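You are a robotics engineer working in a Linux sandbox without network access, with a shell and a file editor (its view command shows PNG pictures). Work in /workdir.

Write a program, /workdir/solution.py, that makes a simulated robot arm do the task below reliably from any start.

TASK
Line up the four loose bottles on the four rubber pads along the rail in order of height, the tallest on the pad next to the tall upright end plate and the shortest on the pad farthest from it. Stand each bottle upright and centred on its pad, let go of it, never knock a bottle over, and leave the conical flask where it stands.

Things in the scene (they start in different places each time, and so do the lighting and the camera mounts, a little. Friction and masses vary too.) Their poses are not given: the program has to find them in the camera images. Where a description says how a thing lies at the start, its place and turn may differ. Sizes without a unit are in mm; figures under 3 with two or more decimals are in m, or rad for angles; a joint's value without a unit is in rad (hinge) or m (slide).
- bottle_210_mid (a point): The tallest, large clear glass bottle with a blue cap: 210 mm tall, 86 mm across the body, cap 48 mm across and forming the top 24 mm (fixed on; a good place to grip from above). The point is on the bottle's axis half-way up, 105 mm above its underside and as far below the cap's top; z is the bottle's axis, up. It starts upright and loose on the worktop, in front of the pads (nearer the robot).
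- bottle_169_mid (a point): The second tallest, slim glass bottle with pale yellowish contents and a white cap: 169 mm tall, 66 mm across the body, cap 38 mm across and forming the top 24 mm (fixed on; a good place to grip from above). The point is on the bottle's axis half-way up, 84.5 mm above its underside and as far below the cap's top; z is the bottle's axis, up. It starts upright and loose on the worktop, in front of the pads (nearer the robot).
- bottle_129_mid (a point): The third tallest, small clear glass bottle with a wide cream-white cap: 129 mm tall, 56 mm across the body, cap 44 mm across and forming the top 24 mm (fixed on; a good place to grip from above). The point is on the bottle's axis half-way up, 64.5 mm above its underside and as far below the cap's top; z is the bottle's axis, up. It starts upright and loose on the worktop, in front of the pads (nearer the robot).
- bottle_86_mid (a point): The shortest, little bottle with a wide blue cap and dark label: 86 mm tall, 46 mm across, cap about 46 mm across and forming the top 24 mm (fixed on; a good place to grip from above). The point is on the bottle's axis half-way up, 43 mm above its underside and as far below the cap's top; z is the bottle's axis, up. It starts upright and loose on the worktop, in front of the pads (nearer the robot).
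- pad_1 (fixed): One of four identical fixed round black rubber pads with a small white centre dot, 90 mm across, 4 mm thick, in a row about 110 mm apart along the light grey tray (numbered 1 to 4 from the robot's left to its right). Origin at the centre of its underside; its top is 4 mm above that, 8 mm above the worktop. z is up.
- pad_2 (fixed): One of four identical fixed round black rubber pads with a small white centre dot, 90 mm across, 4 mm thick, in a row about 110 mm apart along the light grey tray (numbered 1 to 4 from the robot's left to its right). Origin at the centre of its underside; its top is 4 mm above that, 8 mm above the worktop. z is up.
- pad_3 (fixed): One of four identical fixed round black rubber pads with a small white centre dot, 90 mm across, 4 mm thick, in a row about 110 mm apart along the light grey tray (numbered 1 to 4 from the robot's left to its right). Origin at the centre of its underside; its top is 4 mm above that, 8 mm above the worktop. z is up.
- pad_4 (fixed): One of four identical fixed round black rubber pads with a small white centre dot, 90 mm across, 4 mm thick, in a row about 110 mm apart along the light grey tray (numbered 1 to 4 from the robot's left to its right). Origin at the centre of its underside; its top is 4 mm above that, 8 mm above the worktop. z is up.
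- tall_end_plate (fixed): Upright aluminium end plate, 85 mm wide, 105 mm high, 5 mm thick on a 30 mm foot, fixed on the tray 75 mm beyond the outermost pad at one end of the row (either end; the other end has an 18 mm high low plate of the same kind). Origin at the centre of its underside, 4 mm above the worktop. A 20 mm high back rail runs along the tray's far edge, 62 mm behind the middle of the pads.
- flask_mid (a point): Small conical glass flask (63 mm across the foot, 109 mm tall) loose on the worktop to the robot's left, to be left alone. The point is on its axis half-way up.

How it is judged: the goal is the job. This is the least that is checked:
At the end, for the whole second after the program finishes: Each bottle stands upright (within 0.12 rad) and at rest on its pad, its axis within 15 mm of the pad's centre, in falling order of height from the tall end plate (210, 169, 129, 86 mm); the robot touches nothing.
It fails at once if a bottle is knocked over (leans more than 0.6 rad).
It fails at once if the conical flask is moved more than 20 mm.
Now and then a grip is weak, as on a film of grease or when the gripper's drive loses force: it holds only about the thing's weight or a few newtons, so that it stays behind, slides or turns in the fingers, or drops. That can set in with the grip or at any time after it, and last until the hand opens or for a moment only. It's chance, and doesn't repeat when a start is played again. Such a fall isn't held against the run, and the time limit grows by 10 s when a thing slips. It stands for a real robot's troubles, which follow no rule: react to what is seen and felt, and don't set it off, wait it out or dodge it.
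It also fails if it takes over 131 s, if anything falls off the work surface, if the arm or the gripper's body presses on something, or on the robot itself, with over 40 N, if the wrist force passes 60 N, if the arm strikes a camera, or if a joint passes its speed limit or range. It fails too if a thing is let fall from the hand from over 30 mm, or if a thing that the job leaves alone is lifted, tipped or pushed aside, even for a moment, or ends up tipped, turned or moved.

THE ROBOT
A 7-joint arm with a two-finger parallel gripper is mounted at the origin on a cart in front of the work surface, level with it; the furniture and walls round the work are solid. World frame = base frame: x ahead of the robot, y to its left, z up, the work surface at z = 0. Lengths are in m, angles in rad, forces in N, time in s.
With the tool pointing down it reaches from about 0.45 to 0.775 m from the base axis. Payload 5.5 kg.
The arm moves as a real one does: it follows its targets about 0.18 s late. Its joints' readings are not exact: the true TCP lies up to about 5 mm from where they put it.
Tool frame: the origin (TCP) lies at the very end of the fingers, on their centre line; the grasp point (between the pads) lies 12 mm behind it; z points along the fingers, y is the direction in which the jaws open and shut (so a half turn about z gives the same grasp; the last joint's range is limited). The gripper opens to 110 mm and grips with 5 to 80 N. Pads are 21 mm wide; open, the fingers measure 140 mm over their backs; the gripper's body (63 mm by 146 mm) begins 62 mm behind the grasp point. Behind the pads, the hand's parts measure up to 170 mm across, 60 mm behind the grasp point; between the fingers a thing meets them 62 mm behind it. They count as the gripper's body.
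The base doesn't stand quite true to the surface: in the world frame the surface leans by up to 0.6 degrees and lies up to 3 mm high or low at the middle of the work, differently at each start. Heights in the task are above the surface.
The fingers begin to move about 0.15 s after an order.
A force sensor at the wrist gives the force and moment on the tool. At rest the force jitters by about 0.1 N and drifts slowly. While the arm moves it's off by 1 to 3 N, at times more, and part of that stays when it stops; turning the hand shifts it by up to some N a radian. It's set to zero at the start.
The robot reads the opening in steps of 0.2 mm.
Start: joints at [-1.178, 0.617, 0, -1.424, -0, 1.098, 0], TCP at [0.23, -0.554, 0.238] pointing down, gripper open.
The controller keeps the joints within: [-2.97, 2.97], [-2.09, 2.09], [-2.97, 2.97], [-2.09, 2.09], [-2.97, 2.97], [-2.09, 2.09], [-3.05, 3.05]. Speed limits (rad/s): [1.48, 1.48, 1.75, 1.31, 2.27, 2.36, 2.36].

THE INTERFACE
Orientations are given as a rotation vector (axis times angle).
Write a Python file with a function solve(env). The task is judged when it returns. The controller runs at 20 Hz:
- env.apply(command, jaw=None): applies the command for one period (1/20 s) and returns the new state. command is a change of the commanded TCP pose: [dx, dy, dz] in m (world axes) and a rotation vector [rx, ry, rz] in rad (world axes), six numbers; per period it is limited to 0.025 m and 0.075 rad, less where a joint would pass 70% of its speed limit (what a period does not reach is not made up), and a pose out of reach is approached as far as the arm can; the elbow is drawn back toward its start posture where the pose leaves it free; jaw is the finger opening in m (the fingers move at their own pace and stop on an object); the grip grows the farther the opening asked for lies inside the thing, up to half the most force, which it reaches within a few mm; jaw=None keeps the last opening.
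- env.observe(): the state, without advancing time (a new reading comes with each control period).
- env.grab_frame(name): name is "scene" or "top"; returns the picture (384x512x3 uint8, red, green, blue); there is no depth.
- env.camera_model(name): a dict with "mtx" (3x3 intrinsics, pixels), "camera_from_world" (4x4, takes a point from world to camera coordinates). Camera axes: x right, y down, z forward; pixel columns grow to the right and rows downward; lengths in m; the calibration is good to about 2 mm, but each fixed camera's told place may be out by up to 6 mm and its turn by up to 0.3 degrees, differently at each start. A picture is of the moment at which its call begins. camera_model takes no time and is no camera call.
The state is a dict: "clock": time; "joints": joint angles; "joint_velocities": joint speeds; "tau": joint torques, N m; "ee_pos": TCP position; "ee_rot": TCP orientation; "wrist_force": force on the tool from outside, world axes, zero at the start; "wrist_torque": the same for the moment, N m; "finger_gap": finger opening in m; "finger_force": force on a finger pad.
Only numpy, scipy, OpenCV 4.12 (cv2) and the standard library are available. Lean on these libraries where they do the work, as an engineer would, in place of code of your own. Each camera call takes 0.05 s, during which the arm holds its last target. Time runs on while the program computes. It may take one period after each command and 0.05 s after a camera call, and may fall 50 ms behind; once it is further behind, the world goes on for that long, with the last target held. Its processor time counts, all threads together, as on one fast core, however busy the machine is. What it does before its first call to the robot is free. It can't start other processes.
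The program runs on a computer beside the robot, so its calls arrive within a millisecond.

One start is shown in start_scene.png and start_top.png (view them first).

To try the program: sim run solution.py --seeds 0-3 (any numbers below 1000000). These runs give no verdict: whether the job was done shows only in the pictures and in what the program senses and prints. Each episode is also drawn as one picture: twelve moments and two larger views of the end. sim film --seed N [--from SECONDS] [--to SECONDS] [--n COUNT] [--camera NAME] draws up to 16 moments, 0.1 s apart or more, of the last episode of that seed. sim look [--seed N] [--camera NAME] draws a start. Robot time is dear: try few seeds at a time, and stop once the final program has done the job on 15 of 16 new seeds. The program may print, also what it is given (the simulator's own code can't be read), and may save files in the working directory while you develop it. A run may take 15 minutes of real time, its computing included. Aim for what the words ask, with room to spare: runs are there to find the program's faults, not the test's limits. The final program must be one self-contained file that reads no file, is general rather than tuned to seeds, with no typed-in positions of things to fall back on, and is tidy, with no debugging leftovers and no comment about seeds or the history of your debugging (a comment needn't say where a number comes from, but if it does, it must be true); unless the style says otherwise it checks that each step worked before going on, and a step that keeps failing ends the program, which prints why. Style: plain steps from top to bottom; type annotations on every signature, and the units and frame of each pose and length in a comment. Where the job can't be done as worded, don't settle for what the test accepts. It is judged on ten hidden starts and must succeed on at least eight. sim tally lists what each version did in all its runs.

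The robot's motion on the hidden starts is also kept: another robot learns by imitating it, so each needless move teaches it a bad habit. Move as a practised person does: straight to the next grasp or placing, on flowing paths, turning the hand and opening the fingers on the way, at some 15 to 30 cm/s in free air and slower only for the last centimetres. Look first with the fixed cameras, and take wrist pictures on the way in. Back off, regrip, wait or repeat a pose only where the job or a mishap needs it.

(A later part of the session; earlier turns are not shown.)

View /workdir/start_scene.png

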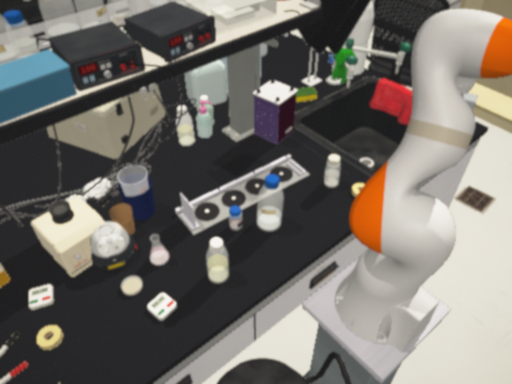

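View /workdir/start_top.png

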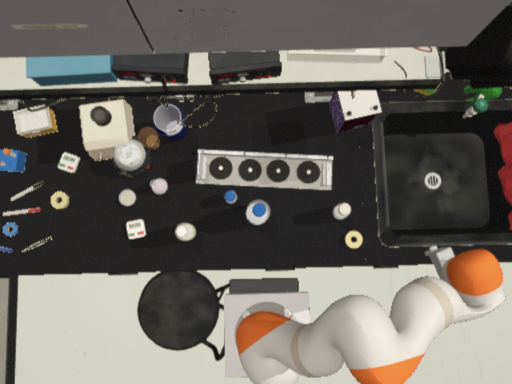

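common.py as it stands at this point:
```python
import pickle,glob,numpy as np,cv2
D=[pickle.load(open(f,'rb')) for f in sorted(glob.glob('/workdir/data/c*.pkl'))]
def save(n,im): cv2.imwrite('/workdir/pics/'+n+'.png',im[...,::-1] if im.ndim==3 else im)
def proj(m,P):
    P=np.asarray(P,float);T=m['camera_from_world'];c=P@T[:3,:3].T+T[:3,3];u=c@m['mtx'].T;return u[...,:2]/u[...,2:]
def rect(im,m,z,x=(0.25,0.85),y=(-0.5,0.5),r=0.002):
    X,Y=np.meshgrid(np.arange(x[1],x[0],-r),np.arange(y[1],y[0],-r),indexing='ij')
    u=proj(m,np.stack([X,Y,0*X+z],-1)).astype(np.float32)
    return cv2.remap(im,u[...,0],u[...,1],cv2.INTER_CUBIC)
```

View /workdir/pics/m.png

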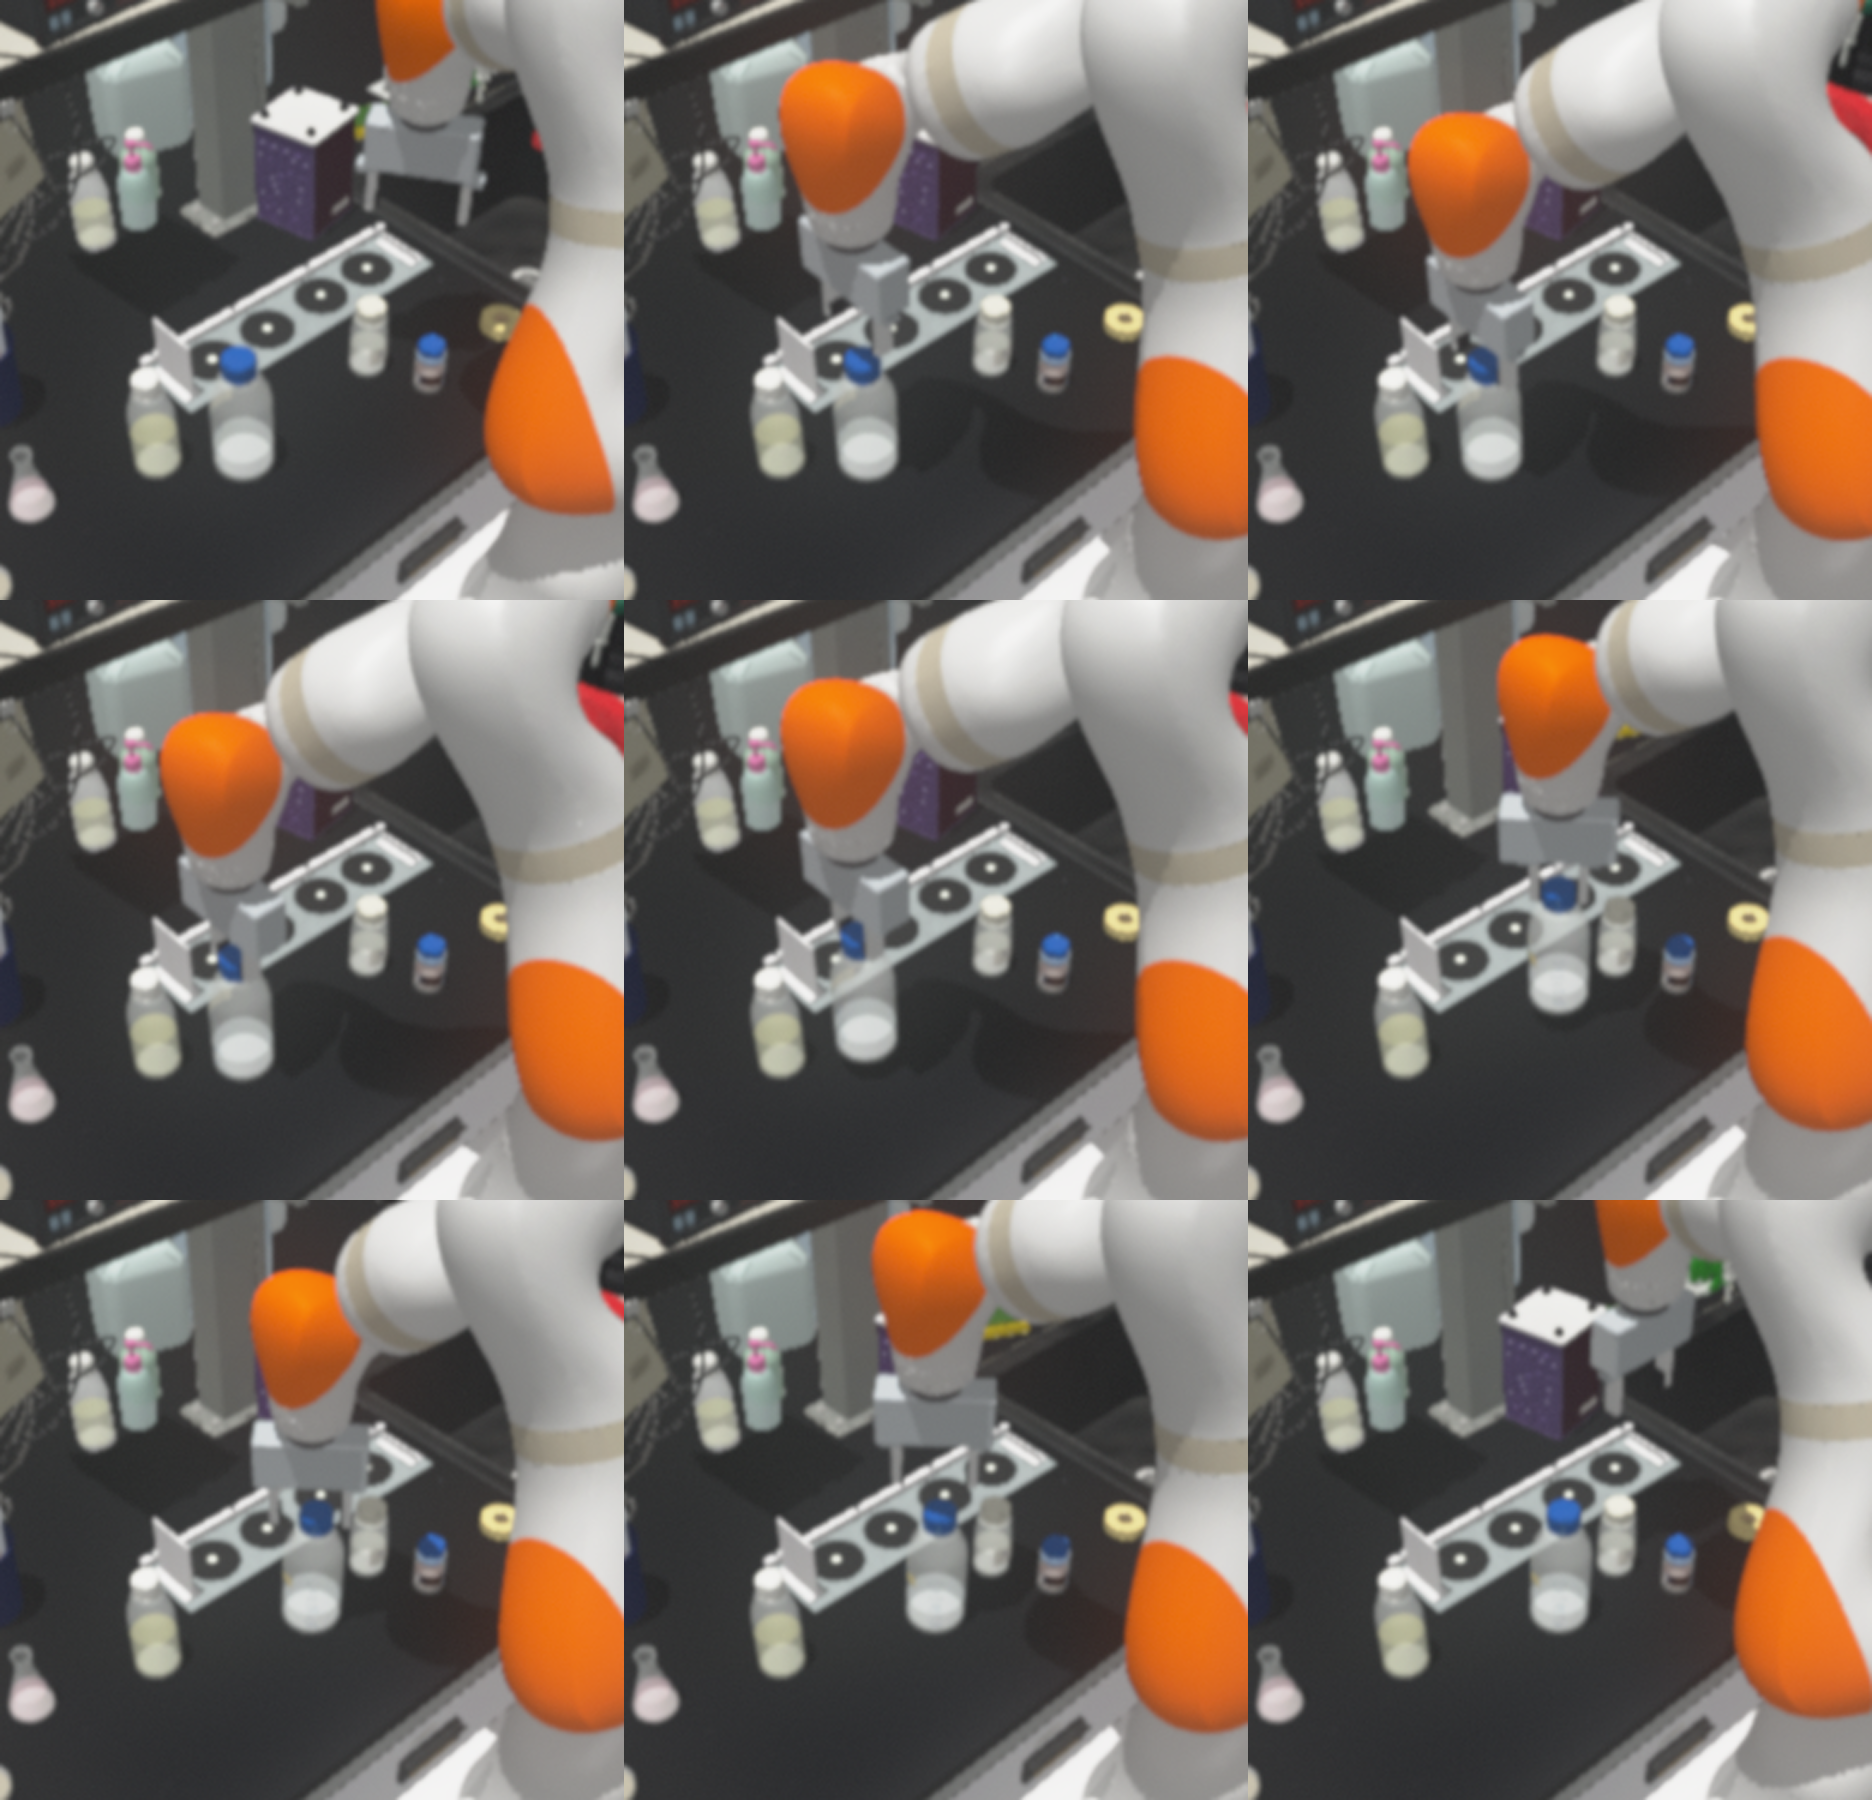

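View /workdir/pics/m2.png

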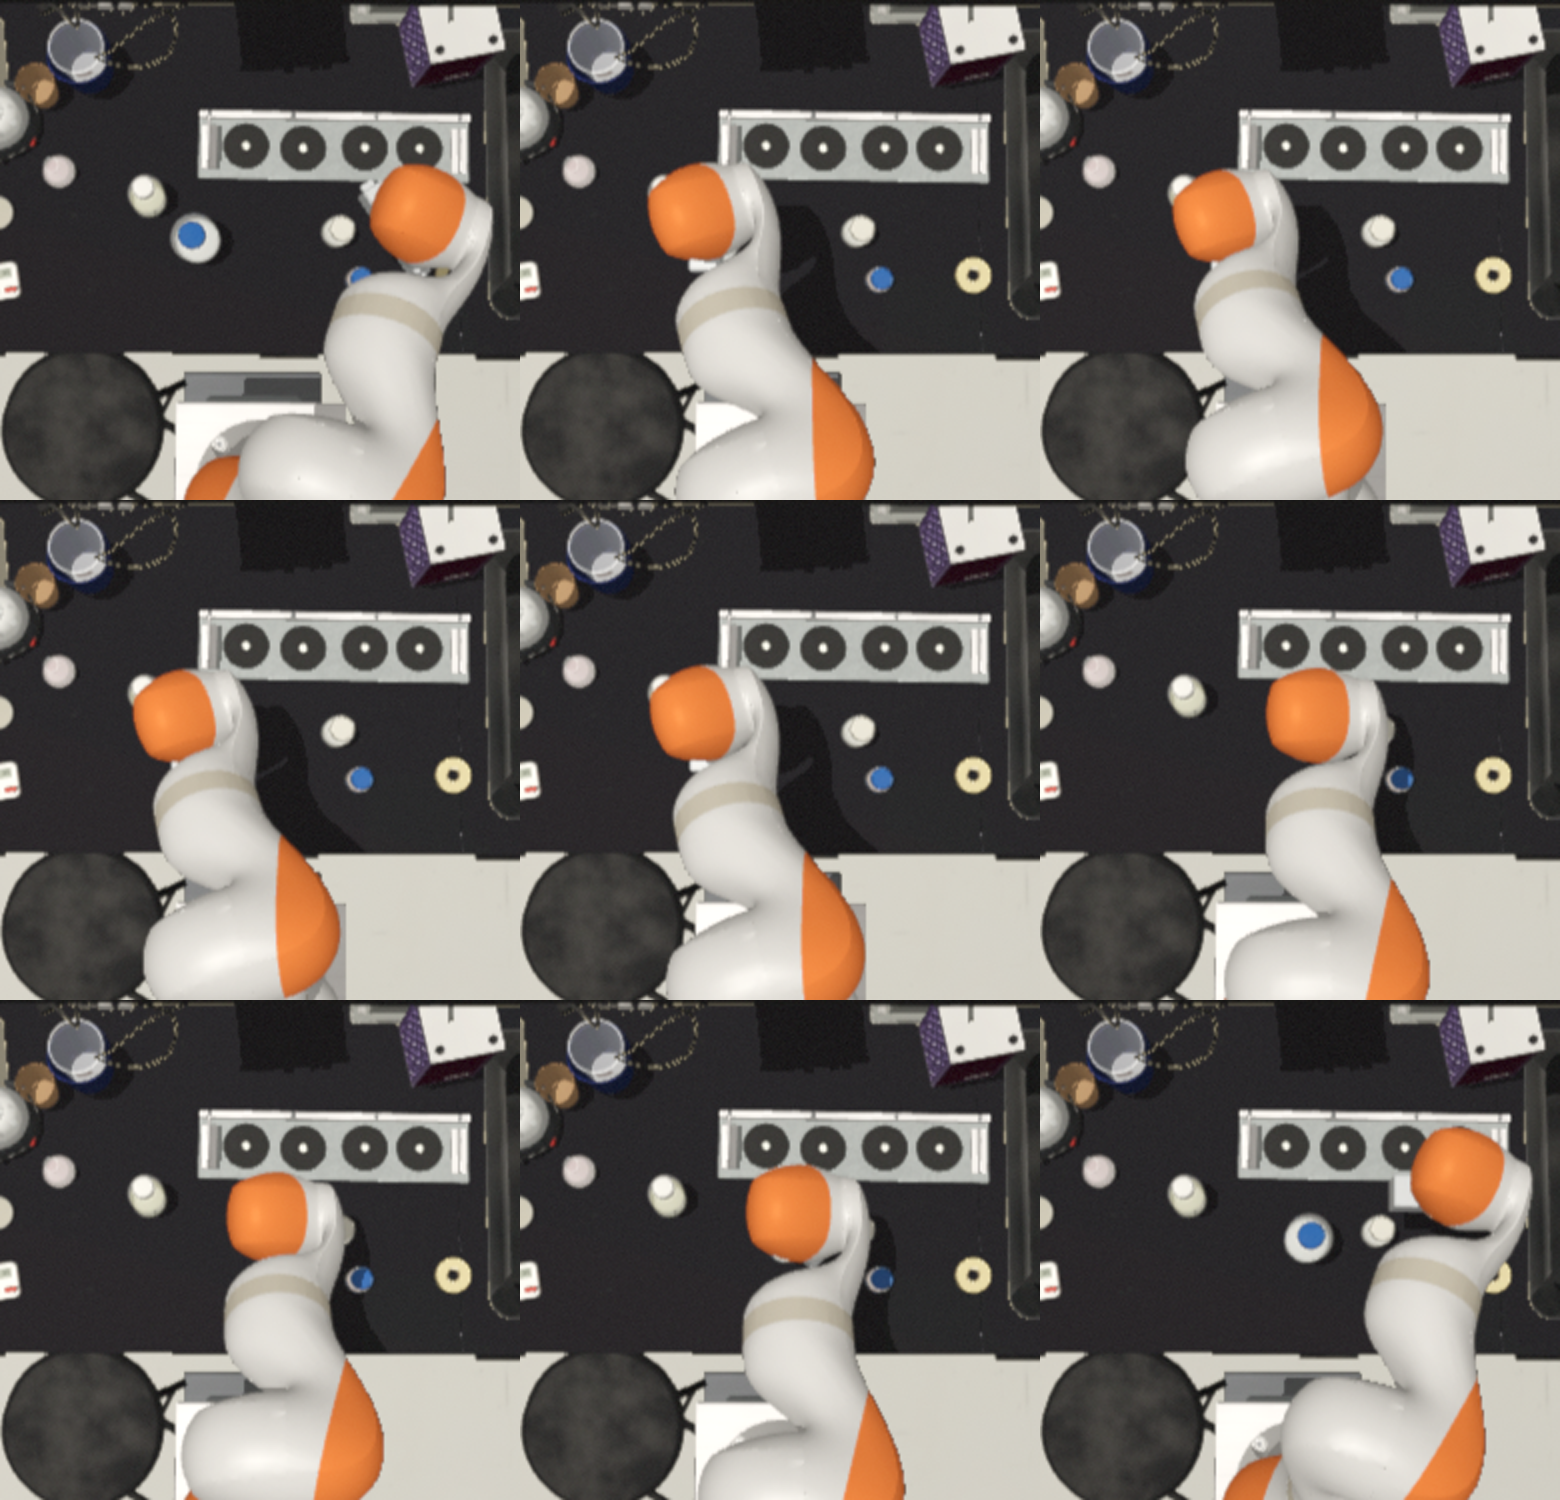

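```bash
cd /workdir; cat > part1.py <<'E'
"""Line up four bottles on the pads of the tray, the tallest next to the tall end plate.

Units are m, rad, N and s. Positions are in the world (base) frame: x ahead, y left, z up,
worktop at z = 0. The hand always points down, so a hand pose is [x, y, z, turn]: the TCP
and the direction in which the jaws open, counted about z from the world x axis.
"""
from __future__ import annotations

from dataclasses import dataclass
from typing import Any, Callable

import cv2
import numpy as np
from scipy import ndimage
from scipy.spatial.transform import Rotation

Array = np.ndarray
cv2.setNumThreads(1)


class Failure(Exception):
    """The job cannot go on; the message says why."""


# ---------------------------------------------------------------- the things

@dataclass(frozen=True)
class Vessel:
    """A round upright thing. Lengths in m, heights above its underside."""
    name: str
    height: float
    radius: float
    shoulder: float  # height at which the body starts to narrow
    cap_radius: float
    blue_cap: bool = False


BOTTLES = (  # tallest first
    Vessel("210 mm bottle", 0.210, 0.043, 0.140, 0.024, blue_cap=True),
    Vessel("169 mm bottle", 0.169, 0.033, 0.110, 0.019),
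    Vessel("129 mm bottle", 0.129, 0.028, 0.085, 0.022),
    Vessel("86 mm bottle", 0.086, 0.023, 0.055, 0.023, blue_cap=True),
)
FLASK = Vessel("flask", 0.109, 0.0315, 0.015, 0.013)
CAP_HEIGHT = 0.024  # m
PAD_RADIUS, PAD_PITCH = 0.045, 0.110  # m
PAD_TOP, TRAY_TOP = 0.008, 0.004  # m above the worktop
PLATE_BEYOND, PLATE_WIDTH = 0.075, 0.085  # m beyond the outer pad; m across the row
TALL_PLATE_TOP, LOW_PLATE_TOP, RAIL_TOP = 0.109, 0.022, 0.024  # m above the worktop
RAIL_BEHIND = 0.062  # m behind the row of pads
CLUTTER_TOP = 0.025  # m above the worktop, allowed for the small flat things lying about

# The part of the worktop that is searched, as a grid of world [x, y] in m.
CELL = 0.003
GRID = np.stack(np.meshgrid(np.arange(0.24, 0.78, CELL), np.arange(-0.50, 0.50, CELL), indexing="ij"), -1)


@dataclass
class Tray:
    """The row of pads. World [x, y] in m."""
    pads: Array  # 4 x 2, the pad next to the tall plate first

    @property
    def along(self) -> Array:
        """Unit vector from the tall plate toward the low one."""
        span = self.pads[-1] - self.pads[0]
        return span / np.linalg.norm(span)

    @property
    def back(self) -> Array:
        """Unit vector across the row, away from the robot."""
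        across = np.array([-self.along[1], self.along[0]])
        return across * np.sign(across[0])

    def plate(self, end: int) -> Array:
        """Centre of the tall (end = 0) or the low (end = -1) plate."""
        middle = self.pads.mean(0)
        reach = (self.pads[end] - middle) @ self.along
        return middle + (reach + np.sign(reach) * PLATE_BEYOND) * self.along

    def covers(self, xy: Array, border: float = 0.0) -> Array:
        """Whether the points lie over the tray, widened by border (m)."""
        offset = xy - (self.plate(0) + self.plate(-1)) / 2
        half_length = np.linalg.norm(self.plate(0) - self.plate(-1)) / 2 + 0.015
        return (abs(offset @ self.along) < half_length + border) & (abs(offset @ self.back) < 0.068 + border)

    def ground(self, xy: Array) -> Array:
        """Height (m) at which a bottle standing at xy has its underside."""
        return np.where(self.covers(xy), PAD_TOP, 0.0)


# ---------------------------------------------------------------- seeing

def at_height(xy: Array, z: Array | float) -> Array:
    """World points from [x, y] and z (m)."""
    return np.concatenate([xy, np.broadcast_to(z, xy.shape[:-1])[..., None]], -1)


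class View:
    """A fixed camera and its latest picture, read at world points."""

    def __init__(self, env: Any, name: str) -> None:
        model = env.camera_model(name)
        self.env, self.name = env, name
        self.projection = np.asarray(model["mtx"]) @ np.asarray(model["camera_from_world"])[:3]
        self.centre = np.linalg.inv(model["camera_from_world"])[:3, 3]  # world, m
        self.shift = np.zeros(3)  # world, m: how far off this camera sees things
        self.look()

    def look(self) -> None:
        """Take a new picture and keep its brightness and its blueness."""
        red, green, blue = cv2.split(self.env.grab_frame(self.name).astype(np.float32))
        self.grey = (red + green + blue) / 3
        self.blue = 250 * np.maximum(blue - red, 0) / (blue + red + 40)

    def read(self, channel: Array, points: Array) -> Array:
        """Values of a picture channel at world points (rows x columns x 3, m)."""
        pixels = (points + self.shift) @ self.projection[:, :3].T + self.projection[:, 3]
        pixels = (pixels[..., :2] / pixels[..., 2:]).astype(np.float32)
        return cv2.remap(channel, pixels, None, cv2.INTER_LINEAR, borderMode=cv2.BORDER_REPLICATE)


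def patch(half: float, step: float) -> Array:
    """A square grid of [x, y] offsets (m) round zero, as a list."""
    ticks = np.arange(-half, half + step / 2, step)
    return np.stack(np.meshgrid(ticks, ticks, indexing="ij"), -1).reshape(-1, 2)


def pad_likeness(view: View) -> Array:
    """For each GRID cell, the correlation with a dark disc on a light tray with a light dot."""
    half = 17
    distance = CELL * np.hypot(*np.mgrid[-half:half + 1, -half:half + 1])
    light = np.clip((distance - PAD_RADIUS) / CELL + 0.5, 0, 1) + np.clip((0.007 - distance) / CELL + 0.5, 0, 1)
    plan = view.read(view.grey, at_height(GRID, PAD_TOP))
    return np.pad(cv2.matchTemplate(plan, light.astype(np.float32), cv2.TM_CCOEFF_NORMED), half)


def grid_values(values: Array, xy: Array) -> Array:
    """Values on GRID, smoothly interpolated at world [x, y] (m)."""
    return ndimage.map_coordinates(values, np.moveaxis((xy - GRID[0, 0]) / CELL, -1, 0), order=3)


def find_pads(top: View, scene: View) -> Array:
    """The pad centres (4 x 2, world, m). Also brings the two cameras into agreement on them."""
    likeness = pad_likeness(top)
    peaks = np.argwhere((likeness == ndimage.maximum_filter(likeness, 25)) & (likeness > 0.55))
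    peaks = peaks[np.argsort(-likeness[tuple(peaks.T)])[:4]]
    if len(peaks) < 4:
        raise Failure(f"only {len(peaks)} of the four pads can be seen")
    around = GRID[tuple(peaks.T)][:, None] + patch(CELL, 0.0003)
    pads = around[range(4), grid_values(likeness, around).argmax(1)]
    pads = pads[np.argsort(pads[:, 1])]
    if np.abs(np.linalg.norm(np.diff(pads, axis=0), axis=1) - PAD_PITCH).max() > 0.03:
        raise Failure("the pads seen do not form a row")

    # The cameras' calibration errors are independent and alike in size, so each gets half the blame.
    shifts = patch(0.03, 0.0005)
    agreement = np.maximum(grid_values(pad_likeness(scene), pads[:, None] + shifts), 0) ** 3
    shift = shifts[agreement.sum(0).argmax()]
    top.shift[:2], scene.shift[:2] = -shift / 2, shift / 2
    return pads + shift / 2


def plate_likeness(scene: View, tray: Tray) -> float:
    """How well an even, sharp-edged face shows where this tray has its tall plate."""
    across, up = np.meshgrid(np.linspace(-1, 1, 15) * (PLATE_WIDTH / 2 - 0.008),
                             np.linspace(0.045, TALL_PLATE_TOP - 0.010, 12))
    face = at_height(tray.plate(0) + across[..., None] * tray.back, up)
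    sideways = np.append(0.016 * tray.back, 0)
    inside = scene.read(scene.grey, face)
    steps = np.concatenate([inside[-1] - scene.read(scene.grey, face + [0, 0, 0.022])[-1],
                            inside[:, -1] - scene.read(scene.grey, face + sideways)[:, -1],
                            inside[:, 0] - scene.read(scene.grey, face - sideways)[:, 0]])
    evenness = np.mean(abs(inside - np.median(inside)) < 12)
    return float(np.tanh(abs(steps) / 25).mean() * evenness)


def find_tray(top: View, scene: View) -> Tray:
    """The pads, ordered from the end at which the tall plate stands."""
    pads = find_pads(top, scene)
    return max(Tray(pads), Tray(pads[::-1]), key=lambda tray: plate_likeness(scene, tray))


def edge_score(view: View, channel: Array, feet: Array, radius: float, low: float, high: float) -> Array:
    """How much brighter (up to 1) the channel is just inside the outline of an upright cylinder than just outside.

    feet: n x 3 world points; the cylinder reaches from low to high (m) above each of them.
    """
    rim = np.linspace(0, 2 * np.pi, 24, endpoint=False) + np.pi / 24  # counted from the side facing the camera
    bearing, z = rim, np.where(np.cos(rim) > 0, low, high)
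    if view.name == "scene" and high - low > CAP_HEIGHT:
        bearing = np.append(bearing, np.repeat([np.pi / 2, -np.pi / 2], 6))
        z = np.append(z, np.tile(np.linspace(low, high, 6), 2))
    to_camera = view.centre - feet
    bearing = bearing + np.arctan2(to_camera[:, 1:2], to_camera[:, :1])
    outward = at_height(np.stack([np.cos(bearing), np.sin(bearing)], -1), 0.0)
    axis = feet[:, None] + np.outer(z, [0, 0, 1])
    inside, outside = (view.read(channel, axis + (radius + step) * outward) for step in (-0.004, 0.004))
    return np.tanh((inside - outside) / 60).mean(1)


def vessel_score(view: View, vessel: Vessel, feet: Array) -> Array:
    """How well (up to 1) the vessel's outline fits the picture when it stands at each of the world points."""
    body = edge_score(view, view.grey, feet, vessel.radius, 0.003, vessel.shoulder)
    if vessel.blue_cap:
        cap = edge_score(view, view.blue, feet, vessel.cap_radius, vessel.height - CAP_HEIGHT + 0.004, vessel.height)
        return 0.75 * cap + 0.25 * body
    cap = edge_score(view, view.grey, feet, vessel.cap_radius, vessel.height - 0.004, vessel.height)
    return 0.5 * cap + 0.5 * body


def best_place(top: View, scene: View, tray: Tray, vessel: Vessel, places: Array) -> tuple[Array, float]:
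    """The best fit at or beside any of the places (n x 2, world, m), and its score."""
    for offsets in (patch(0.005, 0.001), patch(0.001, 0.0005), np.zeros(2)):
        feet = at_height(places, tray.ground(places))
        score = (vessel_score(top, vessel, feet) + vessel_score(scene, vessel, feet)) / 2
        places = places[score.argmax()] + offsets
    return places, float(score.max())


def find_vessels(top: View, scene: View, tray: Tray) -> dict[Vessel, Array]:
    """World [x, y] (m) of the flask and of each bottle that is seen standing."""
    places = GRID[::2, ::2].reshape(-1, 2)
    places = places[(places - tray.pads.mean(0)) @ tray.back < PAD_RADIUS]
    found: dict[Vessel, Array] = {}
    for vessel in sorted((*BOTTLES, FLASK), key=lambda vessel: not vessel.blue_cap):
        caps = at_height(places, vessel.height)[:, None]
        likely = np.ones(len(places), bool)
        for view in (top, scene):
            likely &= view.read(view.blue if vessel.blue_cap else view.grey, caps)[:, 0] > 55
        for other, xy in found.items():
            likely &= np.linalg.norm(places - xy, axis=1) > vessel.radius + other.radius - 0.010
        if likely.any():
            xy, score = best_place(top, scene, tray, vessel, places[likely])
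            DBG[vessel.name]=(score,likely.sum())
            if score > 0.0:
                found[vessel] = xy
    return found
DBG={}
E
cat > t1.py <<'E'
import time,sys
from common import *
import part1 as S
class Env:
    def __init__(s,d): s.d=d
    def camera_model(s,n): return s.d[n+'_m']
    def grab_frame(s,n): return s.d[n][0]
np.set_printoptions(precision=3,suppress=True,linewidth=200)
A=[];B=[]
def draw(view,img,found,tray,box,k):
    im=cv2.resize(img,None,fx=k,fy=k,interpolation=cv2.INTER_CUBIC)
    def P(p):
        q=(p+view.shift)@view.projection[:,:3].T+view.projection[:,3]; return (((q[...,:2]/q[...,2:]+.5)*k-.5)*16).astype(np.int32)
    t=np.linspace(0,6.28,30);c=np.c_[np.cos(t),np.sin(t),0*t]
    for (v,xy) in found.items():
        col={'21':(255,0,0),'16':(0,255,0),'12':(255,0,255),'86':(255,255,0),'fl':(0,255,255)}[v.name[:2]]
        g=float(tray.ground(xy))
        for r,z in((v.radius,0),(v.cap_radius,v.height)): cv2.polylines(im,[P(np.r_[xy,z+g]+r*c)],True,col,1,cv2.LINE_AA,4)
    cv2.polylines(im,[P(np.r_[tray.pads[0],0.008]+.045*c)],True,(255,128,0),1,cv2.LINE_AA,4)
    return im[box[0]*k:box[1]*k,box[2]*k:box[3]*k]
if __name__=='__main__':
  for i,d in enumerate(D):
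    e=Env(d);t=time.process_time()
    top,sc=S.View(e,'top'),S.View(e,'scene');tray=S.find_tray(top,sc);t1=time.process_time();f=S.find_vessels(top,sc,tray)
    print(i,'%.2f %.2f'%(t1-t,time.process_time()-t1),'shift',sc.shift[:2]*2000,'plate %.2f %.2f'%(S.plate_likeness(sc,tray),S.plate_likeness(sc,S.Tray(tray.pads[::-1]))),'maxx %.3f'%tray.pads[:,0].max(),'minr %.3f'%min(np.linalg.norm(p) for p in f.values()),{k[:3]:(round(a,2),int(b)) for k,(a,b) in S.DBG.items()})
    # per-view fits
    o=[]
    for v,xy in f.items():
        pl=xy+S.patch(.008,.0005);ft=S.at_height(pl,0.)
        o.append(np.r_[pl[S.vessel_score(top,v,ft).argmax()]-xy,pl[S.vessel_score(sc,v,ft).argmax()]-xy]*1000)
    print('     ',*o)
    A.append(draw(top,d['top'][0],f,tray,(130,270,130,390),2));B.append(draw(sc,d['scene'][0],f,tray,(130,310,130,390),2))
  for n,I in(('m',A),('m2',B)): save(n,np.vstack([np.hstack(I[i:i+4]) for i in range(0,16,4)]))
E
OMP_NUM_THREADS=1 python3 t1.py
```

View /workdir/pics/m2.png

```text
0 0.03 0.09 shift [ 4. -2.] plate 0.67 0.14 maxx 0.656 minr 0.476 {'210': (0.77, 37), '86 ': (0.61, 33), '169': (0.77, 928), '129': (0.8, 1098), 'fla': (0.65, 1154)}
      [ 1.  -0.5 -3.   1.5] [-0.5 -0.5 -0.5  2.5] [-0.5 -0.5  1.   0.5] [-1.   2.   0.5 -3.5] [ 0.5  2.   0.  -1.5]
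1 0.03 0.13 shift [-14.5   2. ] plate 0.71 0.12 maxx 0.634 minr 0.420 {'210': (0.75, 40), '86 ': (0.64, 35), '169': (0.71, 1378), '129': (0.72, 1617), 'fla': (0.6, 1666)}
      [ 0.   0.5  1.  -1. ] [-1.  -0.5  0.5  1. ] [-1.   1.   2.5 -2. ] [0.  0.  0.5 0. ] [ 0.5  1.5  1.  -3.5]
2 0.04 0.12 shift [4. 8.] plate 0.94 0.25 maxx 0.632 minr 0.465 {'210': (0.76, 40), '86 ': (0.51, 27), '169': (0.79, 1123), '129': (0.75, 1368), 'fla': (0.61, 1446)}
      [ 1.   0.  -3.5  1. ] [ 1.   0.5 -7.   3.5] [ 0.   0.  -0.5  0.5] [ 0.  1.  0. -2.] [ 0.5  1.5  1.5 -2. ]
3 0.02 0.06 shift [6. 3.] plate 0.87 0.25 maxx 0.611 minr 0.447 {'210': (0.77, 43), '86 ': (0.66, 32), '169': (0.78, 886), '129': (0.73, 969), 'fla': (0.63, 1019)}
      [ 1.   0.  -1.  -0.5] [ 0.   0.5  0.5 -0.5] [0.  0.  0.  0.5] [ 0.5  1.   0.5 -2. ] [-0.5  2.   1.  -2. ]
4 0.02 0.09 shift [7.5 1. ] plate 0.59 0.23 maxx 0.677 minr 0.424 {'210': (0.77, 42), '86 ': (0.61, 37), '169': (0.71, 1197), '129': (0.7, 1194), 'fla': (0.57, 1161)}
      [ 0.5  1.  -0.5 -3. ] [-0.5  1.   1.5 -1. ] [ 0.5  1.  -0.5 -2.5] [ 0.5  1.   1.  -3.5] [ 1.   1.  -2.  -1.5]
5 0.02 0.09 shift [-14.   11.5] plate 0.62 0.15 maxx 0.653 minr 0.418 {'210': (0.84, 44), '86 ': (0.66, 34), '169': (0.77, 1029), '129': (0.77, 1027), 'fla': (0.57, 987)}
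      [0.  0.5 0.  0. ] [-0.5 -0.5  0.5  1. ] [-0.5  1.5  2.5 -4. ] [ 0.5  0.5 -0.5  0.5] [-0.5  3.   3.5 -5. ]
6 0.03 0.20 shift [7.5 4.5] plate 0.48 0.14 maxx 0.665 minr 0.441 {'210': (0.74, 40), '86 ': (0.65, 32), '169': (0.72, 2008), '129': (0.81, 2330), 'fla': (0.61, 2484)}
      [ 0.5  0.  -0.5 -0.5] [ 0.   0.5 -1.  -1.5] [ 0.  0. -1. -1.] [ 0.   2.   0.5 -3.5] [ 0.   1.   1.5 -1.5]
7 0.04 0.12 shift [-13.   2.] plate 0.83 0.10 maxx 0.611 minr 0.466 {'210': (0.69, 38), '86 ': (0.57, 29), '169': (0.69, 954), '129': (0.75, 1066), 'fla': (0.59, 1096)}
      [ 1.  -0.5 -4.   3. ] [ 0.5  1.  -2.5 -1.5] [ 0.5 -0.5 -0.5  1. ] [ 0.5 -1.  -3.   5. ] [-2.5 -0.5  3.  -1. ]
8 0.04 0.19 shift [ 1.  -2.5] plate 0.97 0.31 maxx 0.631 minr 0.461 {'210': (0.68, 35), '86 ': (0.59, 31), '169': (0.81, 1921), '129': (0.76, 2057), 'fla': (0.61, 2116)}
      [ 1.5  0.  -4.5  2.5] [ 0.5 -0.5 -1.   1.5] [ 0.  0. -1.  1.] [-1.   1.5  0.5 -2.5] [-1.5  1.5  2.5 -1.5]
9 0.03 0.11 shift [10.5 -2. ] plate 0.78 0.13 maxx 0.673 minr 0.429 {'210': (0.74, 39), '86 ': (0.63, 35), '169': (0.72, 1157), '129': (0.82, 1183), 'fla': (0.6, 1183)}
      [ 0.5 -1.  -1.   2. ] [-0.5  0.   0.5 -0.5] [ 0.  0.  1. -2.] [ 0.5  0.5  0.  -1. ] [ 0.   0.   0.  -0.5]
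10 0.03 0.10 shift [-12.   6.] plate 0.90 0.10 maxx 0.590 minr 0.450 {'210': (0.83, 44), '86 ': (0.67, 36), '169': (0.69, 907), '129': (0.77, 1096), 'fla': (0.62, 1121)}
      [ 0.   0.5  0.5 -1. ] [ 0.   0.5  0.5 -1. ] [ 0.5  2.  -0.5 -1.5] [ 0.   0.   0.5 -0.5] [ 0.   1.5  1.  -1. ]
11 0.04 0.14 shift [ 1.5 -9. ] plate 0.79 0.27 maxx 0.651 minr 0.484 {'210': (0.79, 45), '86 ': (0.65, 34), '169': (0.71, 1403), '129': (0.75, 1457), 'fla': (0.62, 1390)}
      [ 0.  0.  0. -1.] [ 1.   0.  -2.5  0. ] [ 1.   0.  -1.   0.5] [ 1.5  1.5 -2.  -2. ] [ 0.  -0.5 -1.   1. ]
12 0.04 0.11 shift [2. 4.] plate 0.79 0.10 maxx 0.638 minr 0.473 {'210': (0.73, 35), '86 ': (0.66, 39), '169': (0.81, 1001), '129': (0.75, 1034), 'fla': (0.42, 969)}
      [ 1.  -1.  -4.   3.5] [0. 0. 0. 1.] [ 0.5  1.  -1.5 -2. ] [ 0.5  1.  -2.   0. ] [-1.  0.  8. -1.]
13 0.03 0.17 shift [-8. -3.] plate 0.87 0.10 maxx 0.616 minr 0.431 {'210': (0.77, 41), '86 ': (0.6, 30), '169': (0.7, 1641), '129': (0.78, 1915), 'fla': (0.64, 2038)}
      [ 0.  0.  1. -1.] [0.  0.5 0.  0. ] [-0.5  0.   0.5 -0.5] [-2.5  1.   1.5 -1.5] [-1.   1.5  2.  -1.5]
14 0.04 0.17 shift [3.5 2. ] plate 0.77 0.14 maxx 0.674 minr 0.492 {'210': (0.68, 38), '86 ': (0.61, 33), '169': (0.77, 1892), '129': (0.71, 1865), 'fla': (0.64, 1760)}
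      [ 1.5  0.5 -3.5 -1. ] [ 0.  -0.5 -1.5  3.5] [ 0.5  1.   0.5 -3. ] [ 1.5  3.5 -2.  -1. ] [-1.   1.   0.5 -1. ]
15 0.04 0.19 shift [-7. -3.] plate 0.76 0.28 maxx 0.670 minr 0.438 {'210': (0.66, 34), '86 ': (0.6, 31), '169': (0.68, 1994), '129': (0.75, 2039), 'fla': (0.58, 2086)}
      [ 0.5 -2.  -3.5  4.5] [-1.  -0.5 -4.   7. ] [-0.5  0.   1.  -0.5] [-1.5  2.   2.5 -2.5] [-2.5  2.5  3.5 -3. ]
```

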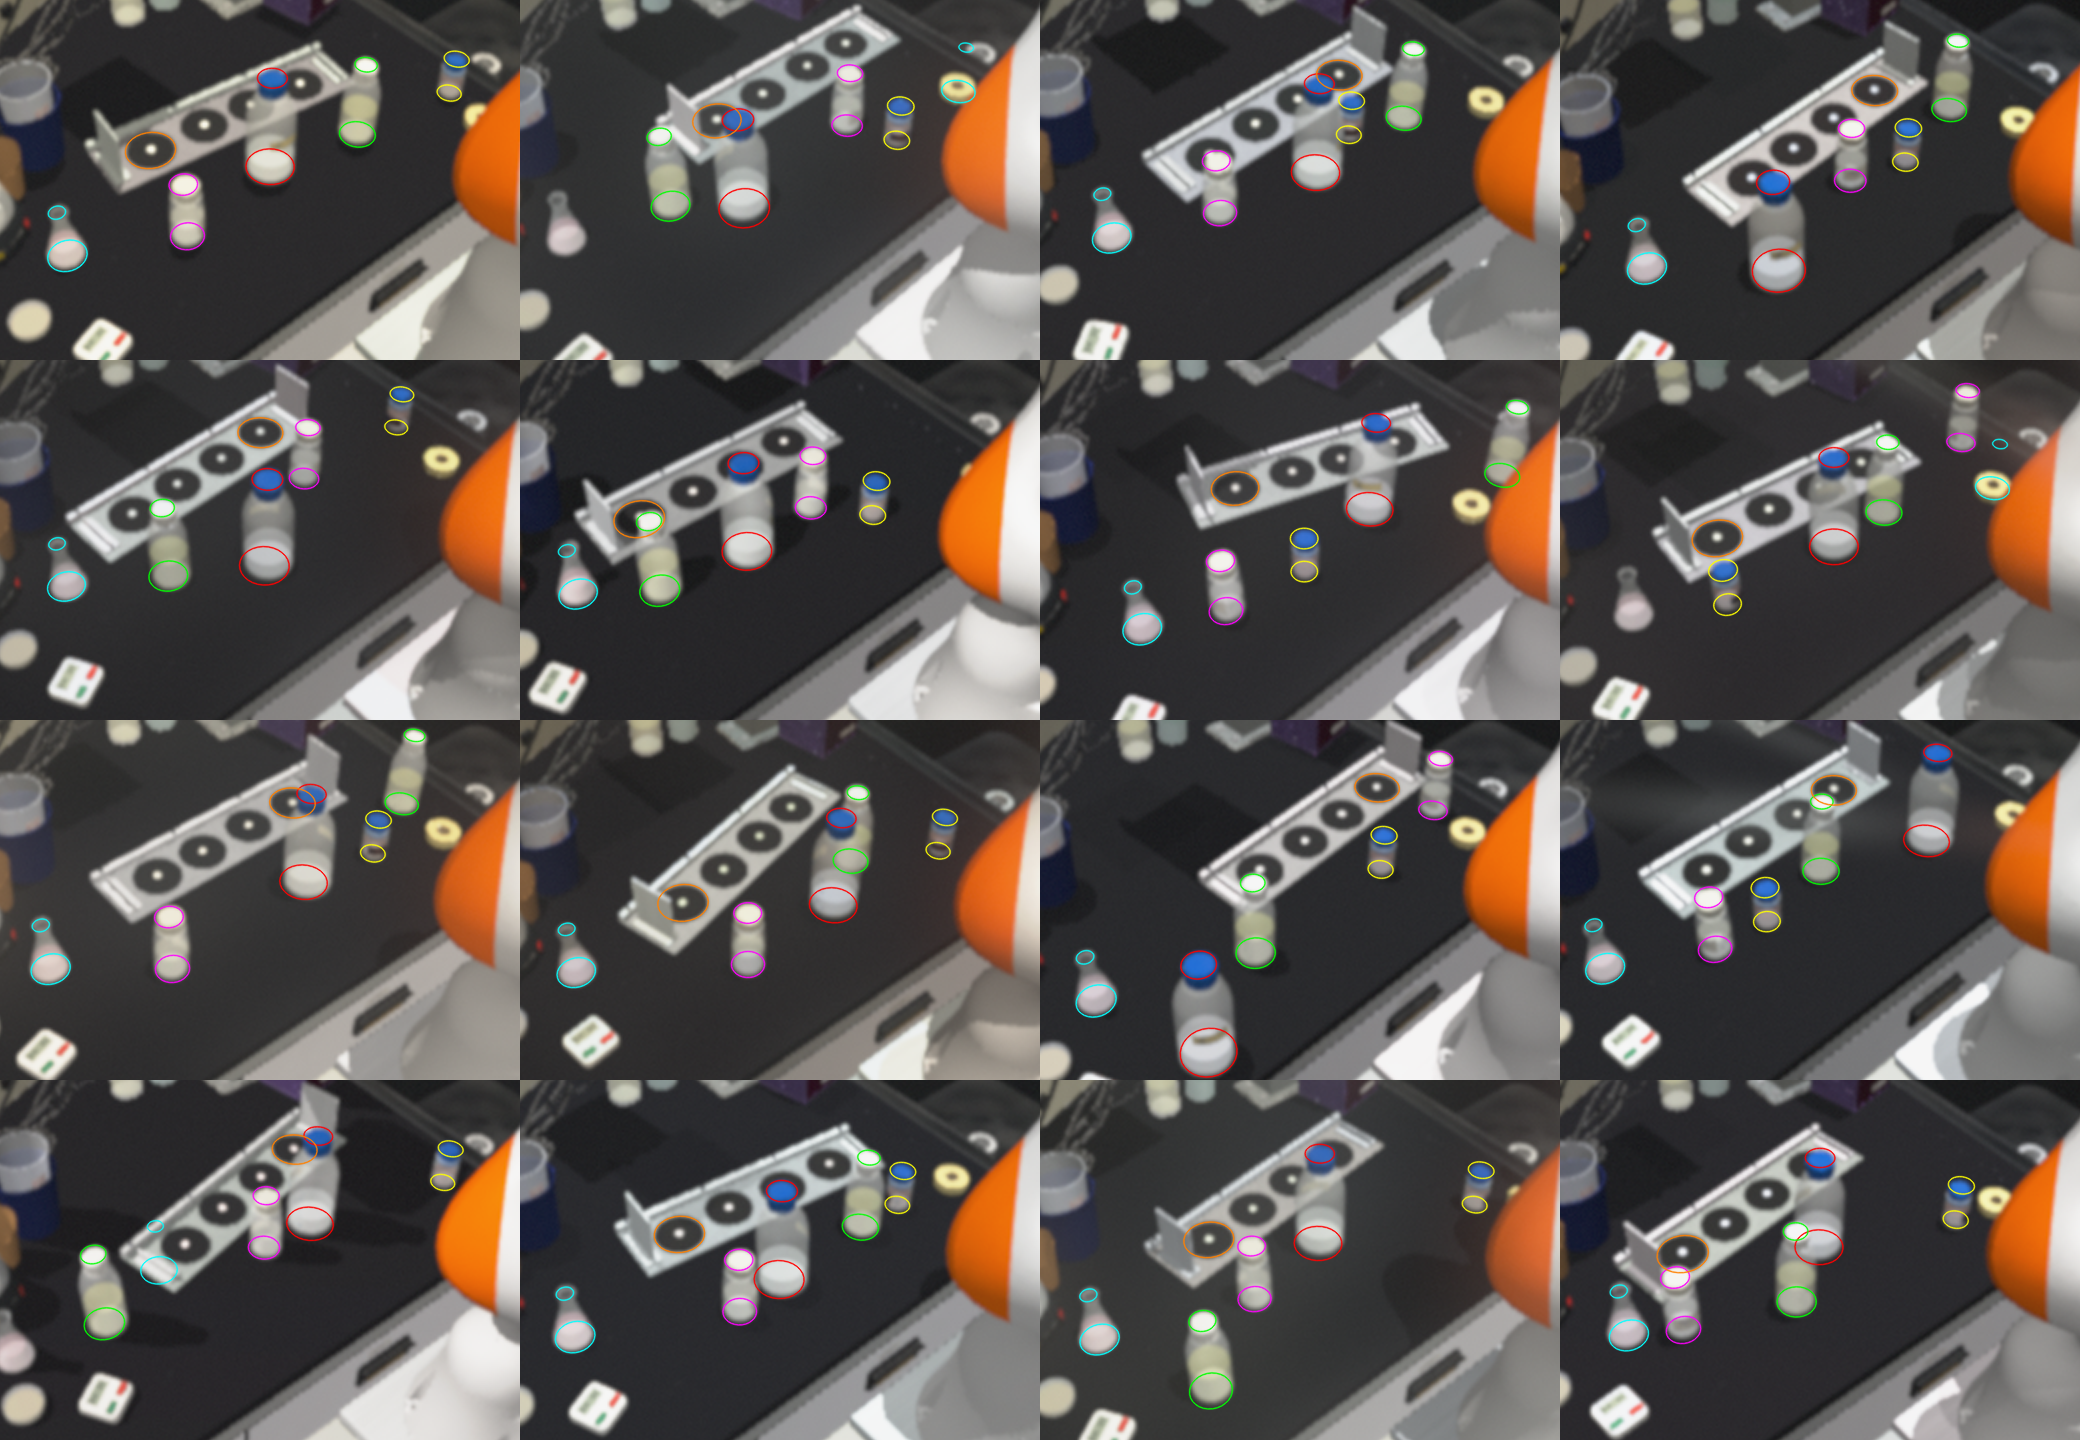

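```bash
cd /workdir; cat > t2.py <<'E'
from t1 import *
S.GRID=np.stack(np.meshgrid(np.arange(0.24, 0.78, S.CELL), np.arange(-0.50, 0.50, S.CELL), indexing="ij"), -1)
for i,d in enumerate(D):
    e=Env(d);top,sc=S.View(e,'top'),S.View(e,'scene');tray=S.find_tray(top,sc);f=S.find_vessels(top,sc,tray)
    pl=S.GRID.reshape(-1,2);pl=pl[(pl - tray.pads.mean(0)) @ tray.back < .045]
    pl=pl[top.read(top.grey,S.at_height(pl.reshape(-1,1,2)[:30000],.1))[:,0].argsort()[:0]] if 0 else pl
    out=[]
    for v in S.BOTTLES[1:3]:
        g=top.read(top.grey,S.at_height(S.GRID,v.height))>70
        p=S.GRID[g&((S.GRID - tray.pads.mean(0)) @ tray.back < .045)];ft=S.at_height(p,tray.ground(p))
        a,b=S.vessel_score(top,v,ft),S.vessel_score(sc,v,ft);s=(a+b)/2
        t=''
        for k in range(3):
            j=s.argmax();nm=[w.name[:3] for w,x in f.items() if np.linalg.norm(x-p[j])<.04];t+=' %.2f(%.2f %.2f)%s'%(s[j],a[j],b[j],nm[0] if nm else p[j].round(2));s[np.linalg.norm(p-p[j],axis=1)<.05]=-9
        out.append(t)
    print(i,*out,sep=' |')
E
python3 t2.py
```

```text
0 | 0.76(0.81 0.72)169 0.36(0.48 0.25)129 0.33(0.56 0.10)[0.37 0.45] | 0.80(0.82 0.78)129 0.53(0.70 0.35)169 0.41(0.56 0.26)fla
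1 | 0.71(0.82 0.60)169 0.34(0.55 0.12)129 0.30(0.51 0.08)[0.38 0.48] | 0.71(0.83 0.59)129 0.49(0.65 0.33)169 0.40(0.58 0.22)[0.58 0.38]
2 | 0.78(0.84 0.73)169 0.29(0.46 0.12)[0.63 0.21] 0.28(0.37 0.18)210 | 0.75(0.84 0.67)129 0.51(0.69 0.33)169 0.45(0.63 0.27)fla
3 | 0.78(0.83 0.73)169 0.33(0.39 0.27)129 0.31(0.31 0.31)[ 0.53 -0.03] | 0.73(0.87 0.59)129 0.55(0.76 0.34)169 0.41(0.75 0.07)[0.39 0.48]
4 | 0.70(0.77 0.63)169 0.31(0.50 0.12)fla 0.30(0.54 0.07)[0.42 0.45] | 0.70(0.89 0.51)129 0.43(0.60 0.25)169 0.40(0.73 0.08)[0.42 0.45]
5 | 0.76(0.86 0.67)169 0.44(0.59 0.29)129 0.30(0.27 0.32)210 | 0.77(0.86 0.69)129 0.45(0.59 0.31)169 0.42(0.54 0.30)fla
6 | 0.71(0.80 0.62)169 0.41(0.63 0.18)129 0.27(0.53 0.01)[0.38 0.46] | 0.80(0.83 0.76)129 0.45(0.69 0.20)169 0.43(0.59 0.28)fla
7 | 0.69(0.81 0.57)169 0.36(0.60 0.13)129 0.33(0.17 0.48)[ 0.48 -0.31] | 0.75(0.91 0.58)129 0.43(0.76 0.10)[0.42 0.47] 0.43(0.69 0.17)169
8 | 0.80(0.88 0.73)169 0.41(0.55 0.27)129 0.28(0.37 0.20)210 | 0.75(0.81 0.70)129 0.52(0.72 0.33)169 0.40(0.69 0.11)[0.41 0.5 ]
9 | 0.71(0.81 0.62)169 0.39(0.49 0.28)[0.44 0.44] 0.31(0.50 0.13)129 | 0.80(0.84 0.77)129 0.48(0.70 0.25)169 0.40(0.59 0.21)fla
10 | 0.68(0.78 0.58)169 0.34(0.43 0.26)[ 0.51 -0.12] 0.33(0.63 0.04)129 | 0.77(0.87 0.66)129 0.51(0.72 0.29)169 0.44(0.58 0.30)fla
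11 | 0.71(0.79 0.64)169 0.34(0.46 0.22)129 0.33(0.57 0.09)[0.42 0.43] | 0.74(0.87 0.61)129 0.49(0.75 0.23)169 0.43(0.53 0.34)[ 0.36 -0.36]
12 | 0.80(0.83 0.77)169 0.42(0.59 0.24)129 0.39(0.56 0.21)[0.37 0.42] | 0.74(0.84 0.63)129 0.47(0.59 0.35)169 0.38(0.72 0.04)[0.37 0.42]
13 | 0.70(0.78 0.62)169 0.31(0.54 0.08)[0.4  0.43] 0.28(0.47 0.10)fla | 0.78(0.82 0.74)129 0.50(0.73 0.27)169 0.38(0.71 0.06)[0.4  0.44]
14 | 0.76(0.83 0.70)169 0.41(0.61 0.21)129 0.29(0.43 0.16)[ 0.63 -0.23] | 0.71(0.82 0.59)129 0.55(0.62 0.48)169 0.44(0.76 0.13)[0.4  0.49]
15 | 0.68(0.71 0.66)169 0.36(0.62 0.10)129 0.32(0.40 0.24)fla | 0.74(0.82 0.65)129 0.49(0.68 0.30)169 0.34(0.56 0.13)[0.4  0.47]
```

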